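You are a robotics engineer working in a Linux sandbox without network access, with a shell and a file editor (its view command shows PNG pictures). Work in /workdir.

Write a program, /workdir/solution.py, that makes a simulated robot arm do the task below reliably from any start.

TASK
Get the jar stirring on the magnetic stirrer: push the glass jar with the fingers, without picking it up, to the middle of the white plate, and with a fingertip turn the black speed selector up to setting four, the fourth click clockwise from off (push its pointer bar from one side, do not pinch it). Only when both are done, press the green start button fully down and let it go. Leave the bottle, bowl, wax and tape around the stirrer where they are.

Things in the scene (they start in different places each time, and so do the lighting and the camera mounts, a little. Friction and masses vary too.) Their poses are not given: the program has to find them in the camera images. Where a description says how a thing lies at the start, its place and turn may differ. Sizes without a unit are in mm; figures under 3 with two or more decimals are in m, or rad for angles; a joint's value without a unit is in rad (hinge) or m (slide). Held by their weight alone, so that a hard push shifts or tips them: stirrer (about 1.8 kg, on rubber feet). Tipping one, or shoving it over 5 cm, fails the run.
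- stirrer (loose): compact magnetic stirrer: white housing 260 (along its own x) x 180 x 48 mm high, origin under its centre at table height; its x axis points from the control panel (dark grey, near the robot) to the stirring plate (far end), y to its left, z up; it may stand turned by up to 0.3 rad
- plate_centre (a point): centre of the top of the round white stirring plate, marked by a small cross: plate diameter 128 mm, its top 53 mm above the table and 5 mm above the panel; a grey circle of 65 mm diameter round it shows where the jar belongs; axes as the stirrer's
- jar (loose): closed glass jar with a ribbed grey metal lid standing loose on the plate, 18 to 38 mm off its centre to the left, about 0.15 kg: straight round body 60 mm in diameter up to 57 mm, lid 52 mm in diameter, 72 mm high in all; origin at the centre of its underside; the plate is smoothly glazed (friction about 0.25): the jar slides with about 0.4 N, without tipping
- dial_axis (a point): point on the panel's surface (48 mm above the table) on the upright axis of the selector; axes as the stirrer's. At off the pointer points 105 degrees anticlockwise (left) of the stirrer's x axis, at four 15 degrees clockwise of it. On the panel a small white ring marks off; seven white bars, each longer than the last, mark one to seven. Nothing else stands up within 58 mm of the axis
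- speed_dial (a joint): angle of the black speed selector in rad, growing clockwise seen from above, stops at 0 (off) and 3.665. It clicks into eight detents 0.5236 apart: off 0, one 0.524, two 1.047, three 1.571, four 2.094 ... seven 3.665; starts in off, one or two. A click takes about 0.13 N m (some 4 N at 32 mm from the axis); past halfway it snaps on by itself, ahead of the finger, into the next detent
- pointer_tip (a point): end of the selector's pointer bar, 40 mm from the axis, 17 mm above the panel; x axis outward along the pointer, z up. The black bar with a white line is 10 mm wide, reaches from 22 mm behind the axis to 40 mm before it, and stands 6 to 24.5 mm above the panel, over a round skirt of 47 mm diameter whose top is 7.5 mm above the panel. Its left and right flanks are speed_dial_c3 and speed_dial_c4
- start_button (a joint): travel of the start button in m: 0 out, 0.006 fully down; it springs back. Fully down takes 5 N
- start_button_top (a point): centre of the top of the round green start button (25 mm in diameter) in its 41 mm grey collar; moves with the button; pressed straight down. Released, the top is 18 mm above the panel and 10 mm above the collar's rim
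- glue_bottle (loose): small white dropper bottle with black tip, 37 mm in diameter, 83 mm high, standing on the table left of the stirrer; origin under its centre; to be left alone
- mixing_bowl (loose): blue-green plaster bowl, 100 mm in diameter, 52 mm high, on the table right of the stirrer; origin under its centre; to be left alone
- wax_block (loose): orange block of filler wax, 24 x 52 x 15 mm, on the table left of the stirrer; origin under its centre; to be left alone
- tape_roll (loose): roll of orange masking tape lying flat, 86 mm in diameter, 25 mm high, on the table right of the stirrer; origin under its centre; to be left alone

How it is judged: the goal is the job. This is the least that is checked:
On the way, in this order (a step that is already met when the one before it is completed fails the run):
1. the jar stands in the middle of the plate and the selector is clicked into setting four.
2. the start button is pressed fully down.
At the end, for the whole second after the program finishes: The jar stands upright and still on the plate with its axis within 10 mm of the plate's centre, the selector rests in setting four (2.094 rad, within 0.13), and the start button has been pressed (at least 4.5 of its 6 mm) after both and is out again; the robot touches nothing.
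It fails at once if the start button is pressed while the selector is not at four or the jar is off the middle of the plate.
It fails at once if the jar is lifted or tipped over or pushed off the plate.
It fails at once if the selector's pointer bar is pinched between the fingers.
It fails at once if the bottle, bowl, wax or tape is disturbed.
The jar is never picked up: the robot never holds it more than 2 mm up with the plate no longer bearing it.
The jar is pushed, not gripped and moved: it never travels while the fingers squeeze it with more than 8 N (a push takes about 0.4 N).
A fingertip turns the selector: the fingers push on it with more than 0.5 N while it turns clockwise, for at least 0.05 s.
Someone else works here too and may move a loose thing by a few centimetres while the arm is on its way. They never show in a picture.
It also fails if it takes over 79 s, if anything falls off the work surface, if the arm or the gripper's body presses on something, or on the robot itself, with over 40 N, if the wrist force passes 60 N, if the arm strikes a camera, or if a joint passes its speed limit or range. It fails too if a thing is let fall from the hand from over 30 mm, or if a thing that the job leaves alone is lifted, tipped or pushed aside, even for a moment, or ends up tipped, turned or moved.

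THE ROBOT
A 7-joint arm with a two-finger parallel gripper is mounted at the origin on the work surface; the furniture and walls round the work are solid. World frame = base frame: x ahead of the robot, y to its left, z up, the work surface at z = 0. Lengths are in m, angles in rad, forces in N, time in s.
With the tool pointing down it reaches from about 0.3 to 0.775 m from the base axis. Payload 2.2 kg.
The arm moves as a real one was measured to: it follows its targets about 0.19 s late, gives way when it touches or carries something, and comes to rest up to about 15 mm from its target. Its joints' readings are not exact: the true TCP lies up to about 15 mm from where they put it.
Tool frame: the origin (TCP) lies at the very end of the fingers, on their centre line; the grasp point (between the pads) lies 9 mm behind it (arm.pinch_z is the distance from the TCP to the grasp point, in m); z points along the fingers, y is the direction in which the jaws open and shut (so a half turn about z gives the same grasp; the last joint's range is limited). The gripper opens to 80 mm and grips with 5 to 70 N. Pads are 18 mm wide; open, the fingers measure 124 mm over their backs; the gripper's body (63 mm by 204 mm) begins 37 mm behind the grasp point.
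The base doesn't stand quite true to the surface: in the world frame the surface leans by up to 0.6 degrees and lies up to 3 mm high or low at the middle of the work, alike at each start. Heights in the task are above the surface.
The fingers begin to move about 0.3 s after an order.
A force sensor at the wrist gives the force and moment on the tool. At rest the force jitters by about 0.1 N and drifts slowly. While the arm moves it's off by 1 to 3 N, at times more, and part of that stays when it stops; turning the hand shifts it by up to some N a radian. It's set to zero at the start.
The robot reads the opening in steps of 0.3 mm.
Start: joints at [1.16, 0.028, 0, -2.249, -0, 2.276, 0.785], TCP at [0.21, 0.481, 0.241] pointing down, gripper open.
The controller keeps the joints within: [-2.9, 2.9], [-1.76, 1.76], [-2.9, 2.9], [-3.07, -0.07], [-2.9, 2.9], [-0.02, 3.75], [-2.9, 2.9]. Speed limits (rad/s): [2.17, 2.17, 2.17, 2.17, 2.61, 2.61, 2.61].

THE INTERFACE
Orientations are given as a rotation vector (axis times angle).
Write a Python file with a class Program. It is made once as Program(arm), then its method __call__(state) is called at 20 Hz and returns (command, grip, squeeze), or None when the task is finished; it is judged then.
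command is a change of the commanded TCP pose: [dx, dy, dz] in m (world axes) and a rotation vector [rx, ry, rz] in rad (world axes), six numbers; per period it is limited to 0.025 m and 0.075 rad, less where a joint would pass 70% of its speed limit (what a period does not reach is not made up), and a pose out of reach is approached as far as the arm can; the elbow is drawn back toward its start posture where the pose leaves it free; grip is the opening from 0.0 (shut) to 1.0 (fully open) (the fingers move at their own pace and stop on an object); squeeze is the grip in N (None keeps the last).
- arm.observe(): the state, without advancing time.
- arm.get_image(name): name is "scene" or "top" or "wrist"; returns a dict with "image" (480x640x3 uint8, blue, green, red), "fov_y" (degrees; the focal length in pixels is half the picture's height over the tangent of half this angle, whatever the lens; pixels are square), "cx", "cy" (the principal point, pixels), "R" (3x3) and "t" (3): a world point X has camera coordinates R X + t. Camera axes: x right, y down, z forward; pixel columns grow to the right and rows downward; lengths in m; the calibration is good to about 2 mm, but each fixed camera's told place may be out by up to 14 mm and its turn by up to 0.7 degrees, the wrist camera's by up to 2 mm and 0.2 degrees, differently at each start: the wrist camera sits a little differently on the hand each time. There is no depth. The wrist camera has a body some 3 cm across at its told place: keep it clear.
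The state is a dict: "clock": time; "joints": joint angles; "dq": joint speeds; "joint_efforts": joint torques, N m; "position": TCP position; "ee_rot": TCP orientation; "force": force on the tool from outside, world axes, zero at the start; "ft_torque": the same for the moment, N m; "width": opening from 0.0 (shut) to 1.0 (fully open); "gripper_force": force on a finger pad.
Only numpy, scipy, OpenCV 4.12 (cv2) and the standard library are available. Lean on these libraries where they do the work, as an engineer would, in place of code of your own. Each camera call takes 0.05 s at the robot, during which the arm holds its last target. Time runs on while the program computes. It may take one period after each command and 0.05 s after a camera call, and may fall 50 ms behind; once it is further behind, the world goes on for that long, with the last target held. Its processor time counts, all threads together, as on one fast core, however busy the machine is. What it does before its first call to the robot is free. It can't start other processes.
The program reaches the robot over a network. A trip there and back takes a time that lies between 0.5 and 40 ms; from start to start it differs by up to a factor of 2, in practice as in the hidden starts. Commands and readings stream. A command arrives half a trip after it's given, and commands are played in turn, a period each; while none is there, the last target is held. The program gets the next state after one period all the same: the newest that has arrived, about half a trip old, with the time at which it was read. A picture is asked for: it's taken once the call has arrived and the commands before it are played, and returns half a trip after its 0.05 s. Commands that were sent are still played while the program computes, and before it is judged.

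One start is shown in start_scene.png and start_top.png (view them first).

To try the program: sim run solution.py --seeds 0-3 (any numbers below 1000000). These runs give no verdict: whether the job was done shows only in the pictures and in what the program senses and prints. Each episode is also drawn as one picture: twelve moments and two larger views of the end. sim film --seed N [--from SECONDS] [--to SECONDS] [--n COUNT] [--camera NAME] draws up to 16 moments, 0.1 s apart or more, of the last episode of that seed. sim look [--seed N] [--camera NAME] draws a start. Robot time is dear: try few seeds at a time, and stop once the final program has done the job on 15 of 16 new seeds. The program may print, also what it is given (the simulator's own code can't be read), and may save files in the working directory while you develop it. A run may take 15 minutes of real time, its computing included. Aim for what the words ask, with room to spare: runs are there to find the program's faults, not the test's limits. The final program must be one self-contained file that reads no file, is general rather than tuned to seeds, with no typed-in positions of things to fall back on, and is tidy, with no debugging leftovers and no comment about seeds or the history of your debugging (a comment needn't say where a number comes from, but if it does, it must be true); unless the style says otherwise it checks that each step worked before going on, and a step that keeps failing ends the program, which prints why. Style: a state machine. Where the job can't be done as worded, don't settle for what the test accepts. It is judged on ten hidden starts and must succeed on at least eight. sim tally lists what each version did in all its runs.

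View /workdir/start_scene.png

View /workdir/start_top.png

```bash
cd /workdir; ls -la; sim --help; sim run --help; sim look --help; sim film --help; nproc; python3 -c "import cv2,scipy,numpy;print(cv2.__version__,scipy.__version__,numpy.__version__)"
```

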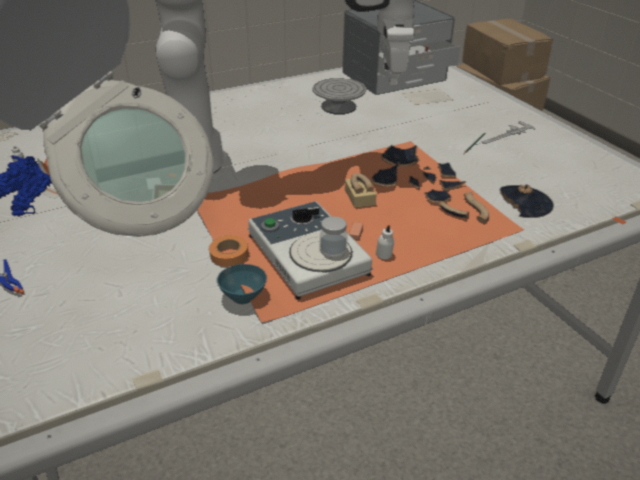

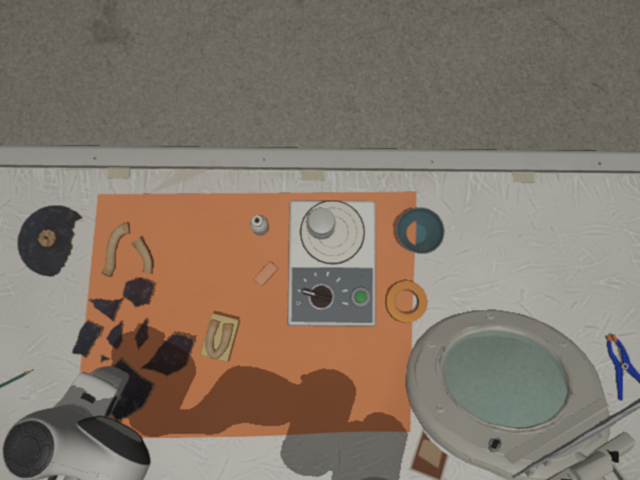

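```text
total 760
drwxr-xr-x  3 agent agent   4096 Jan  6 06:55 .
drwxr-xr-x 23 root  root    4096 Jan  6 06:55 ..
drwxr-xr-x  2 agent agent   4096 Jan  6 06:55 pics
-rw-r--r--  1 agent agent 386331 Jan  1  1970 start_scene.png
-rw-r--r--  1 agent agent 375404 Jan  1  1970 start_top.png
usage: sim [-h] {run,look,film,tally} ...

positional arguments:
  {run,look,film,tally}

options:
  -h, --help            show this help message and exit
usage: sim run [-h] [--seeds SEEDS] [--film] program

positional arguments:
  program

options:
  -h, --help     show this help message and exit
  --seeds SEEDS
  --film
usage: sim look [-h] [--seed SEED] [--camera CAMERA]

options:
  -h, --help       show this help message and exit
  --seed SEED
  --camera CAMERA
usage: sim film [-h] [--seed SEED] [--from START] [--to STOP] [--n N]
                [--camera CAMERA]

options:
  -h, --help       show this help message and exit
  --seed SEED
  --from START
  --to STOP
  --n N
  --camera CAMERA
4
4.12.0 1.16.1 2.3.5
```

```bash
cd /workdir; for s in 1 2 3; do sim look --seed $s; done; sim look --seed 1 --camera wrist; ls -la pics; sim tally
```

```text
picture: /workdir/pics/look_1.png
picture: /workdir/pics/look_2.png
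picture: /workdir/pics/look_3.png
picture: /workdir/pics/look_4.png
total 1452
drwxr-xr-x 2 agent agent   4096 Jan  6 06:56 .
drwxr-xr-x 3 agent agent   4096 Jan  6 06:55 ..
-rw-r--r-- 1 agent agent 385901 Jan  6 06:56 look_1.png
-rw-r--r-- 1 agent agent 393740 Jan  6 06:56 look_2.png
-rw-r--r-- 1 agent agent 390567 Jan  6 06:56 look_3.png
-rw-r--r-- 1 agent agent 297089 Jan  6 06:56 look_4.png
no runs yet
```

View /workdir/pics/look_1.png

View /workdir/pics/look_2.png

View /workdir/pics/look_4.png

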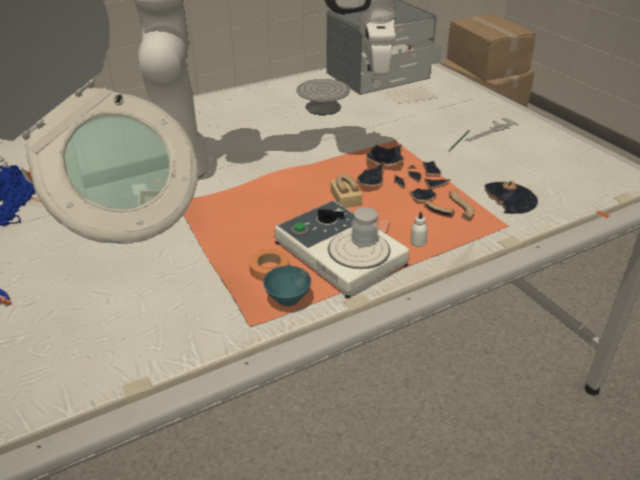

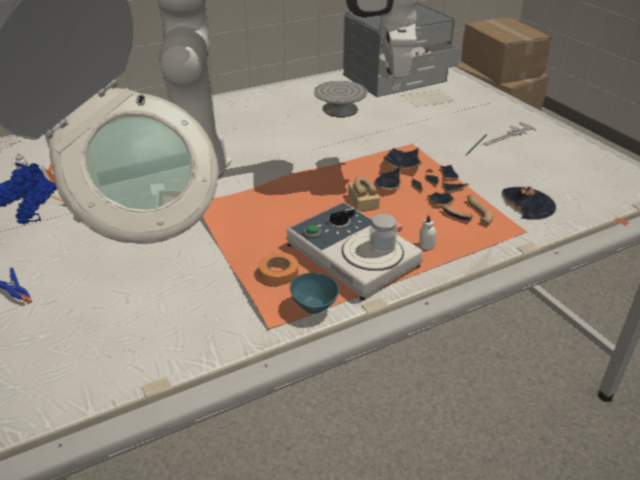

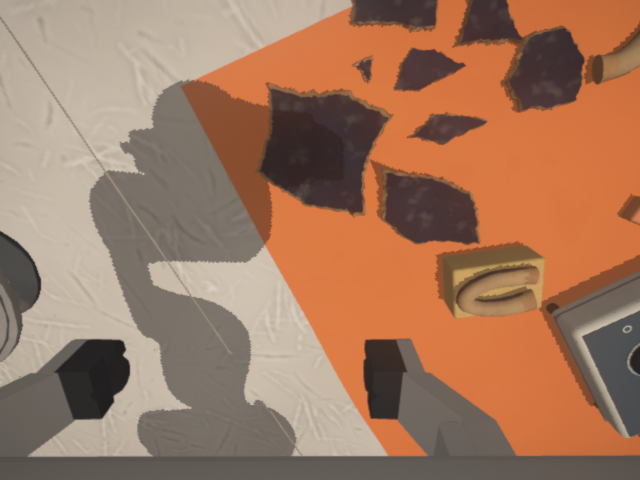

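```bash
mkdir -p /workdir/dev /workdir/data; cd /workdir; cat > dev/probe0.py <<'E'
import numpy as np, cv2, pickle, time, os
class Program:
    def __init__(s, arm):
        s.arm=arm; s.n=0
    def __call__(s, st):
        print(st); print([a for a in dir(s.arm) if not a.startswith('_')], s.arm.pinch_z, os.getcwd())
        d={}
        for c in ('top','scene','wrist'):
            d[c]=s.arm.get_image(c)
            print(c,{k:v for k,v in d[c].items() if k!='image'}, -np.array(d[c]['R']).T@d[c]['t'])
        d['st']=st
        pickle.dump(d,open('/workdir/data/p0_%d.pkl'%(int(time.time()*1000)%10**8),'wb'))
        return None
E
time sim run dev/probe0.py --seeds 1-4; ls data pics
```

```text
seed 1: ran (1.57 s)
  peaks (forces smoothed over 0.04 s; joint_speed as a share of its limit): {'wrist_N': 0.07, 'joint_speed': 0.0}
  printed:
    {'clock': 0.0, 'joints': array([ 1.15990089e+00,  2.66631159e-02, -1.16977779e-03, -2.24812183e+00,
            1.01565735e-06,  2.27647212e+00,  7.85398375e-01]), 'dq': array([-0.00238903,  0.00029374,  0.00281392,  0.00134592,  0.00150111,
            0.0018259 ,  0.00121588]), 'joint_efforts': array([  0.25718754, -29.01704047,   0.35571422,  20.60838551,
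             0.46965581,   2.19480408,  -0.05325503]), 'position': array([0.21041612, 0.48139737, 0.24197495]), 'ee_rot': array([-2.62816569e+00, -1.71950610e+00, -2.24326446e-03]), 'force': array([0., 0., 0.]), 'ft_torque': array([ 0.00282141, -0.00645526,  0.00190986]), 'gripper_force': 0.0, 'width': 0.9994285714285716}
    ['PlanningError', 'get_image', 'observe', 'pinch_z'] 0.0088 /workdir
    top {'fov_y': 40.45371420956375, 'cx': 320.76206990724336, 'cy': 238.63969080306413, 'R': array([[-0.01891824, -0.99980833, -0.00503949],
           [-0.99412907,  0.01934737, -0.10645685],
           [ 0.10653395,  0.00299593, -0.99430455]]), 't': array([0.13143456, 0.51127526, 1.3159366 ])} [0.37056819 0.11757508 1.36353287]
    scene {'fov_y': 41.439289586862984, 'cx': 320.844196014799, 'cy': 241.47505100524828, 'R': array([[ 0.49017861,  0.87154033,  0.01193277],
           [ 0.51959605, -0.28118873, -0.80681648],
           [-0.69981774,  0.4016844 , -0.59068161]]), 't': array([-0.38547864, -0.21272021,  1.74688408])} [ 1.52198244 -0.42555043  0.86482597]
    wrist {'fov_y': 71.5608043707132, 'cx': 316.76865015151026, 'cy': 237.34244323510526, 'R': array([[ 9.16722790e-01, -3.99523829e-01,  1.88739498e-04],
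           [-3.74579475e-01, -8.59322510e-01,  3.48216944e-01],
           [-1.38958779e-01, -3.19289106e-01, -9.37413956e-01]]), 't': array([-0.02420771,  0.44572954,  0.52260914])} [0.26177402 0.54021728 0.33469509]
seed 2: ran (1.53 s)
  peaks (forces smoothed over 0.04 s; joint_speed as a share of its limit): {'wrist_N': 0.07, 'joint_speed': 0.0}
  printed:
    {'clock': 0.0, 'joints': array([ 1.15990638e+00,  2.66632555e-02, -1.16715616e-03, -2.24811815e+00,
           -3.41912150e-06,  2.27647539e+00,  7.85401092e-01]), 'dq': array([ 0.00180169,  0.00142569,  0.00145096, -0.00317671,  0.00115088,
            0.00037831,  0.00033891]), 'joint_efforts': array([  0.25585629, -29.02505673,   0.34266147,  20.59789412,
             0.46426882,   2.19204257,  -0.06256484]), 'position': array([0.21041353, 0.4814009 , 0.24197676]), 'ee_rot': array([-2.62815777e+00, -1.71951642e+00, -2.25504650e-03]), 'force': array([0., 0., 0.]), 'ft_torque': array([ 0.00071056,  0.00370705, -0.002019  ]), 'gripper_force': 0.0, 'width': 0.9994285714285716}
    ['PlanningError', 'get_image', 'observe', 'pinch_z'] 0.0088 /workdir
    top {'fov_y': 40.45371420956375, 'cx': 320.76206990724336, 'cy': 238.63969080306413, 'R': array([[-0.03044209, -0.9994506 , -0.01310642],
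           [-0.99096446,  0.03189203, -0.13027795],
           [ 0.13062437,  0.00902206, -0.99139088]]), 't': array([0.1354382 , 0.53952707, 1.34073125])} [0.363643   0.10606102 1.40125233]
    scene {'fov_y': 41.439289586862984, 'cx': 320.844196014799, 'cy': 241.47505100524828, 'R': array([[ 0.47620499,  0.87906147,  0.02190302],
           [ 0.52635541, -0.26500692, -0.8079117 ],
           [-0.70439959,  0.39626036, -0.58889638]]), 't': array([-0.34411216, -0.20049394,  1.74005212])} [ 1.495091   -0.44015022  0.87026609]
    wrist {'fov_y': 71.5608043707132, 'cx': 316.76865015151026, 'cy': 237.34244323510526, 'R': array([[ 9.16722911e-01, -3.99523552e-01,  1.88887311e-04],
           [-3.74579247e-01, -8.59322567e-01,  3.48217050e-01],
           [-1.38958597e-01, -3.19289301e-01, -9.37413916e-01]]), 't': array([-0.02421124,  0.44573116,  0.52260938])} [0.26177771 0.54021747 0.33469469]
seed 3: ran (1.56 s)
  peaks (forces smoothed over 0.04 s; joint_speed as a share of its limit): {'wrist_N': 0.07, 'joint_speed': 0.0}
  printed:
    {'clock': 0.0, 'joints': array([ 1.15990243e+00,  2.66625220e-02, -1.17122742e-03, -2.24811861e+00,
            6.50175425e-06,  2.27646997e+00,  7.85402377e-01]), 'dq': array([ 3.20789125e-04,  1.98561773e-03, -8.09102587e-04, -2.51615173e-03,
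           -2.23614852e-04, -2.05379432e-03, -3.10663443e-05]), 'joint_efforts': array([  0.26472296, -29.02132727,   0.34722108,  20.58991832,
             0.46404177,   2.19711165,  -0.05143234]), 'position': array([0.21041588, 0.48139844, 0.24197646]), 'ee_rot': array([-2.62816845e+00, -1.71949388e+00, -2.24187999e-03]), 'force': array([0., 0., 0.]), 'ft_torque': array([-0.00187777, -0.00261044, -0.00399182]), 'gripper_force': 0.0, 'width': 0.9994285714285716}
    ['PlanningError', 'get_image', 'observe', 'pinch_z'] 0.0088 /workdir
    top {'fov_y': 40.45371420956375, 'cx': 320.76206990724336, 'cy': 238.63969080306413, 'R': array([[-0.01212639, -0.99991879, -0.00391981],
           [-0.99343497,  0.01249353, -0.11371395],
           [ 0.11375369,  0.00251514, -0.9935058 ]]), 't': array([0.11620367, 0.53277312, 1.3422393 ])} [0.37799991 0.1061621  1.39456177]
    scene {'fov_y': 41.439289586862984, 'cx': 320.844196014799, 'cy': 241.47505100524828, 'R': array([[ 0.47521802,  0.87957201,  0.02282337],
           [ 0.524453  , -0.2623346 , -0.81001828],
           [-0.70648205,  0.39690506, -0.58596031]]), 't': array([-0.36093044, -0.19344459,  1.74703165])} [ 1.50721974 -0.4266886   0.8752352 ]
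    wrist {'fov_y': 71.5608043707132, 'cx': 316.76865015151026, 'cy': 237.34244323510526, 'R': array([[ 9.16722790e-01, -3.99523829e-01,  1.88739498e-04],
           [-3.74579475e-01, -8.59322510e-01,  3.48216944e-01],
           [-1.38958779e-01, -3.19289106e-01, -9.37413956e-01]]), 't': array([-0.0242085 ,  0.44572991,  0.52260961])} [0.26177495 0.54021743 0.3346954 ]
seed 4: ran (1.56 s)
  peaks (forces smoothed over 0.04 s; joint_speed as a share of its limit): {'wrist_N': 0.07, 'joint_speed': 0.0}
  printed:
    {'clock': 0.0, 'joints': array([ 1.15990185e+00,  2.66632875e-02, -1.16830720e-03, -2.24811534e+00,
            1.86594532e-06,  2.27646970e+00,  7.85393532e-01]), 'dq': array([-7.87116805e-04, -8.44754065e-04, -1.55169169e-03, -4.39308356e-04,
            8.64480785e-04, -8.95887945e-04, -3.84222096e-05]), 'joint_efforts': array([  0.25899042, -29.03212471,   0.34402962,  20.59949572,
             0.46006884,   2.2035399 ,  -0.0646805 ]), 'position': array([0.21041569, 0.48139983, 0.24197746]), 'ee_rot': array([-2.62815765e+00, -1.71951345e+00, -2.24777929e-03]), 'force': array([0., 0., 0.]), 'ft_torque': array([ 0.00741448, -0.00532539,  0.0079623 ]), 'gripper_force': 0.0, 'width': 0.9994285714285716}
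    ['PlanningError', 'get_image', 'observe', 'pinch_z'] 0.0088 /workdir
    top {'fov_y': 40.45371420956375, 'cx': 320.76206990724336, 'cy': 238.63969080306413, 'R': array([[-0.03800578, -0.99927699, -0.00102553],
           [-0.99048177,  0.03780709, -0.13234986],
           [ 0.13229294, -0.0040143 , -0.99120253]]), 't': array([0.13018934, 0.54609013, 1.29563261])} [0.37443721 0.11465019 1.35664279]
    scene {'fov_y': 41.439289586862984, 'cx': 320.844196014799, 'cy': 241.47505100524828, 'R': array([[ 0.46689392,  0.88428098,  0.00756441],
           [ 0.53215724, -0.2741228 , -0.80104018],
           [-0.70627101,  0.37802624, -0.59856279]]), 't': array([-0.3430855 , -0.20388488,  1.76145916])} [ 1.51275089 -0.4183833   0.89361917]
    wrist {'fov_y': 71.5608043707132, 'cx': 316.76865015151026, 'cy': 237.34244323510526, 'R': array([[ 9.16722790e-01, -3.99523829e-01,  1.88739498e-04],
           [-3.74579475e-01, -8.59322510e-01,  3.48216944e-01],
           [-1.38958779e-01, -3.19289106e-01, -9.37413956e-01]]), 't': array([-0.02420671,  0.44572907,  0.52260879])} [0.26177288 0.54021716 0.33469493]
4 run
data:
p0_18600472.pkl
p0_18600498.pkl
p0_18600944.pkl
p0_18601849.pkl

pics:
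look_1.png
look_2.png
look_3.png
look_4.png

real	0m5.552s
user	0m0.027s
sys	0m0.000s
```

```bash
cd /workdir; cat > dev/v0.py <<'E'
import pickle,glob,cv2,numpy as np
from scipy.spatial.transform import Rotation as Ro
ims=[]
for f in sorted(glob.glob('data/p0_*')):
    d=pickle.load(open(f,'rb'))
    im=d['top']['image']
    ims.append(cv2.resize(im[150:390,180:500],None,fx=2.5,fy=2.5,interpolation=cv2.INTER_CUBIC))
    st=d['st'];Rt=Ro.from_rotvec(st['ee_rot']).as_matrix();w=d['wrist']
    C=-w['R'].T@w['t']
    print(Rt.T@(C-st['position']));print(Rt.T@w['R'].T)
print(Rt)
cv2.imwrite('pics/a.png',np.vstack([np.hstack(ims[:2]),np.hstack(ims[2:])]))
E
python3 dev/v0.py
```

View /workdir/pics/a.png

```text
[ 0.07462176  0.02350421 -0.09259366]
[[ 1.06972112e-03 -9.36824662e-01 -3.49797669e-01]
 [ 9.99999416e-01  9.47389477e-04  5.20823000e-04]
 [-1.56525200e-04 -3.49798022e-01  9.36825127e-01]]
[ 0.07462172  0.0235047  -0.09259243]
[[ 1.07719717e-03 -9.36824074e-01 -3.49799220e-01]
 [ 9.99999407e-01  9.52945484e-04  5.27314676e-04]
 [-1.60661495e-04 -3.49799581e-01  9.36824545e-01]]
[ 0.07462165  0.02351221 -0.09259086]
[[ 1.06175746e-03 -9.36822248e-01 -3.49804157e-01]
 [ 9.99999425e-01  9.41027963e-04  5.15090844e-04]
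 [-1.53373070e-04 -3.49804502e-01  9.36822708e-01]]
[ 0.07461932  0.02350502 -0.09259072]
[[ 1.06299890e-03 -9.36823309e-01 -3.49801312e-01]
 [ 9.99999423e-01  9.40849885e-04  5.19118073e-04]
 [-1.57211387e-04 -3.49801662e-01  9.36823768e-01]]
[[ 4.00497222e-01  9.16297702e-01  7.04517293e-04]
 [ 9.16296412e-01 -4.00497840e-01  1.53762848e-03]
 [ 1.69108310e-03  2.97307338e-05 -9.99998570e-01]]
```

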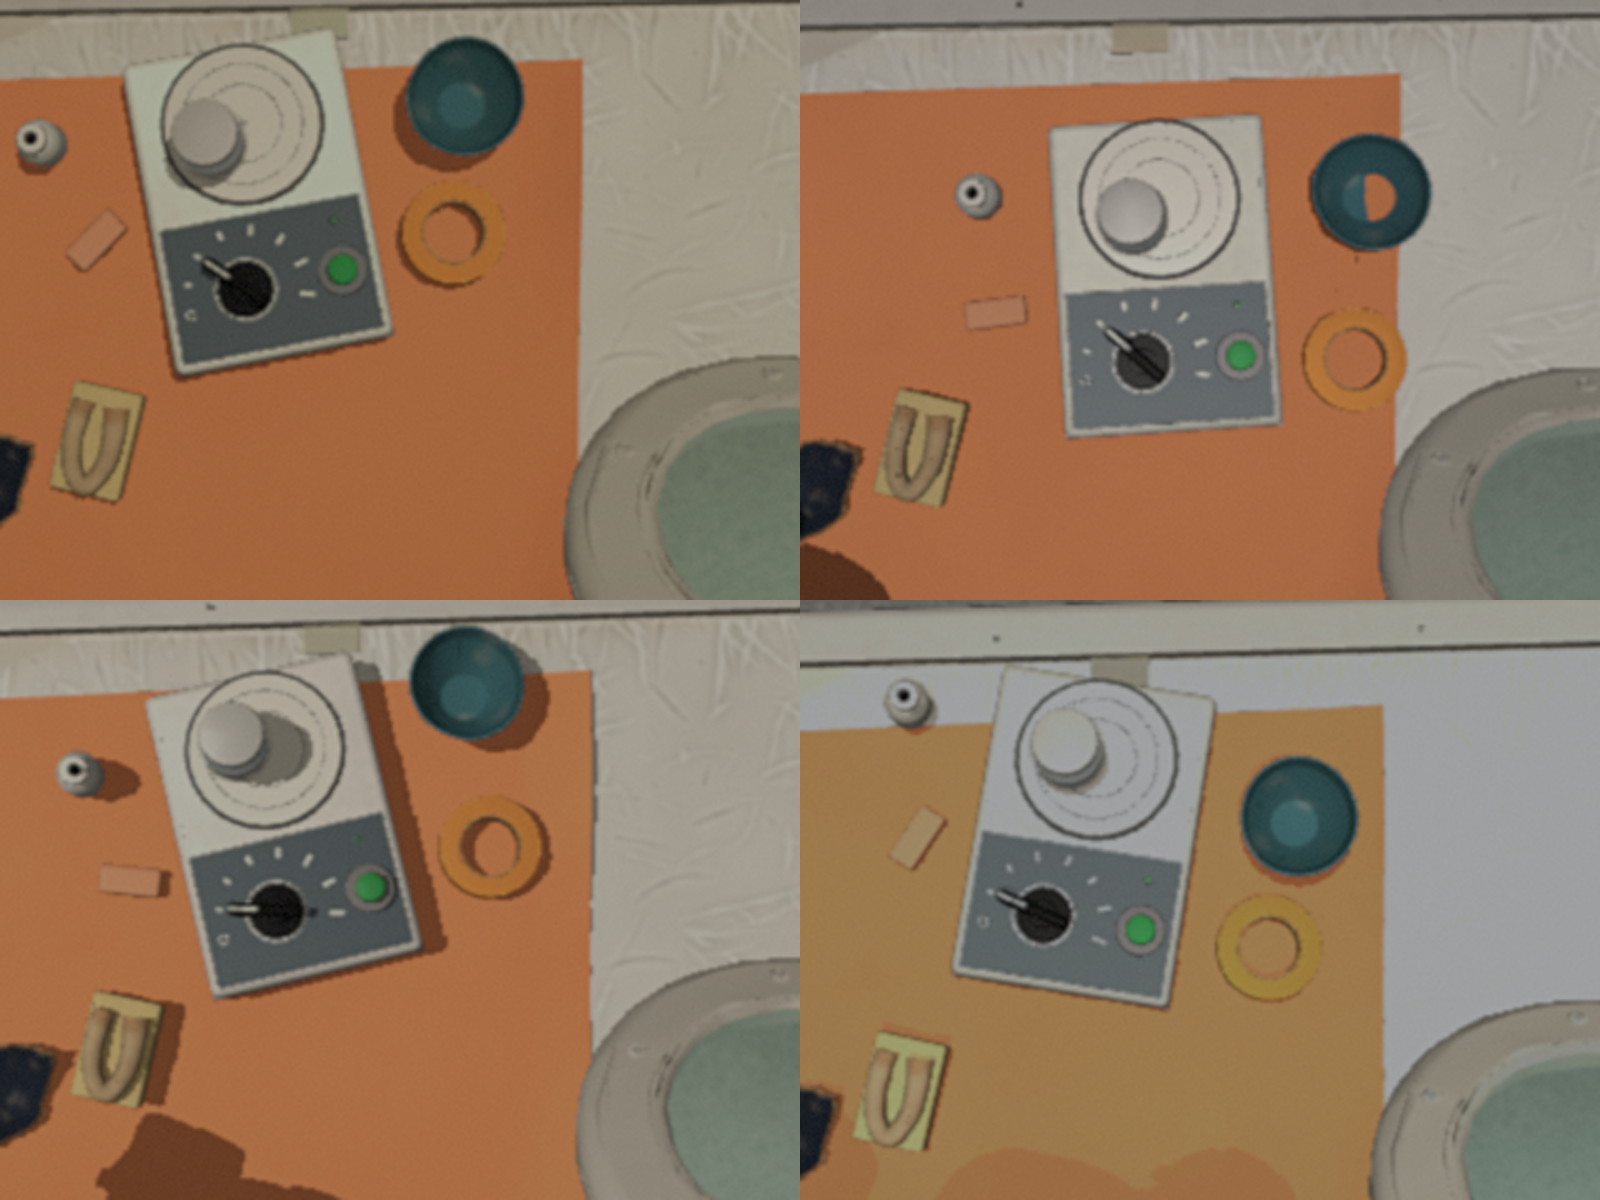

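```bash
cd /workdir; cat > dev/v1.py <<'E'
import pickle,glob,cv2,numpy as np
def K(c):
    f=240/np.tan(np.radians(c['fov_y'])/2); return np.array([[f,0,c['cx']],[0,f,c['cy']],[0,0,1]])
ims=[]
for f in sorted(glob.glob('data/p0_*')):
    d=pickle.load(open(f,'rb')); c=d['top']
    # out px (u,v): y=0.25-u*.0006 ; x=0.80-v*.0006
    A=np.array([[0,-.0006,.80],[-.0006,0,.25],[0,0,.048]])
    M=c['R']@A; M[:,2]+=c['t']
    o=cv2.warpPerspective(c['image'],K(c)@M,(700,700),flags=cv2.INTER_CUBIC|cv2.WARP_INVERSE_MAP)
    ims.append(o)
cv2.imwrite('pics/a.png',np.vstack([np.hstack(ims[:2]),np.hstack(ims[2:])]))
cv2.imwrite('pics/b.png',np.hstack([d['top']['image'],d['scene']['image']]))
E
python3 dev/v1.py
```

View /workdir/pics/a.png

View /workdir/pics/b.png

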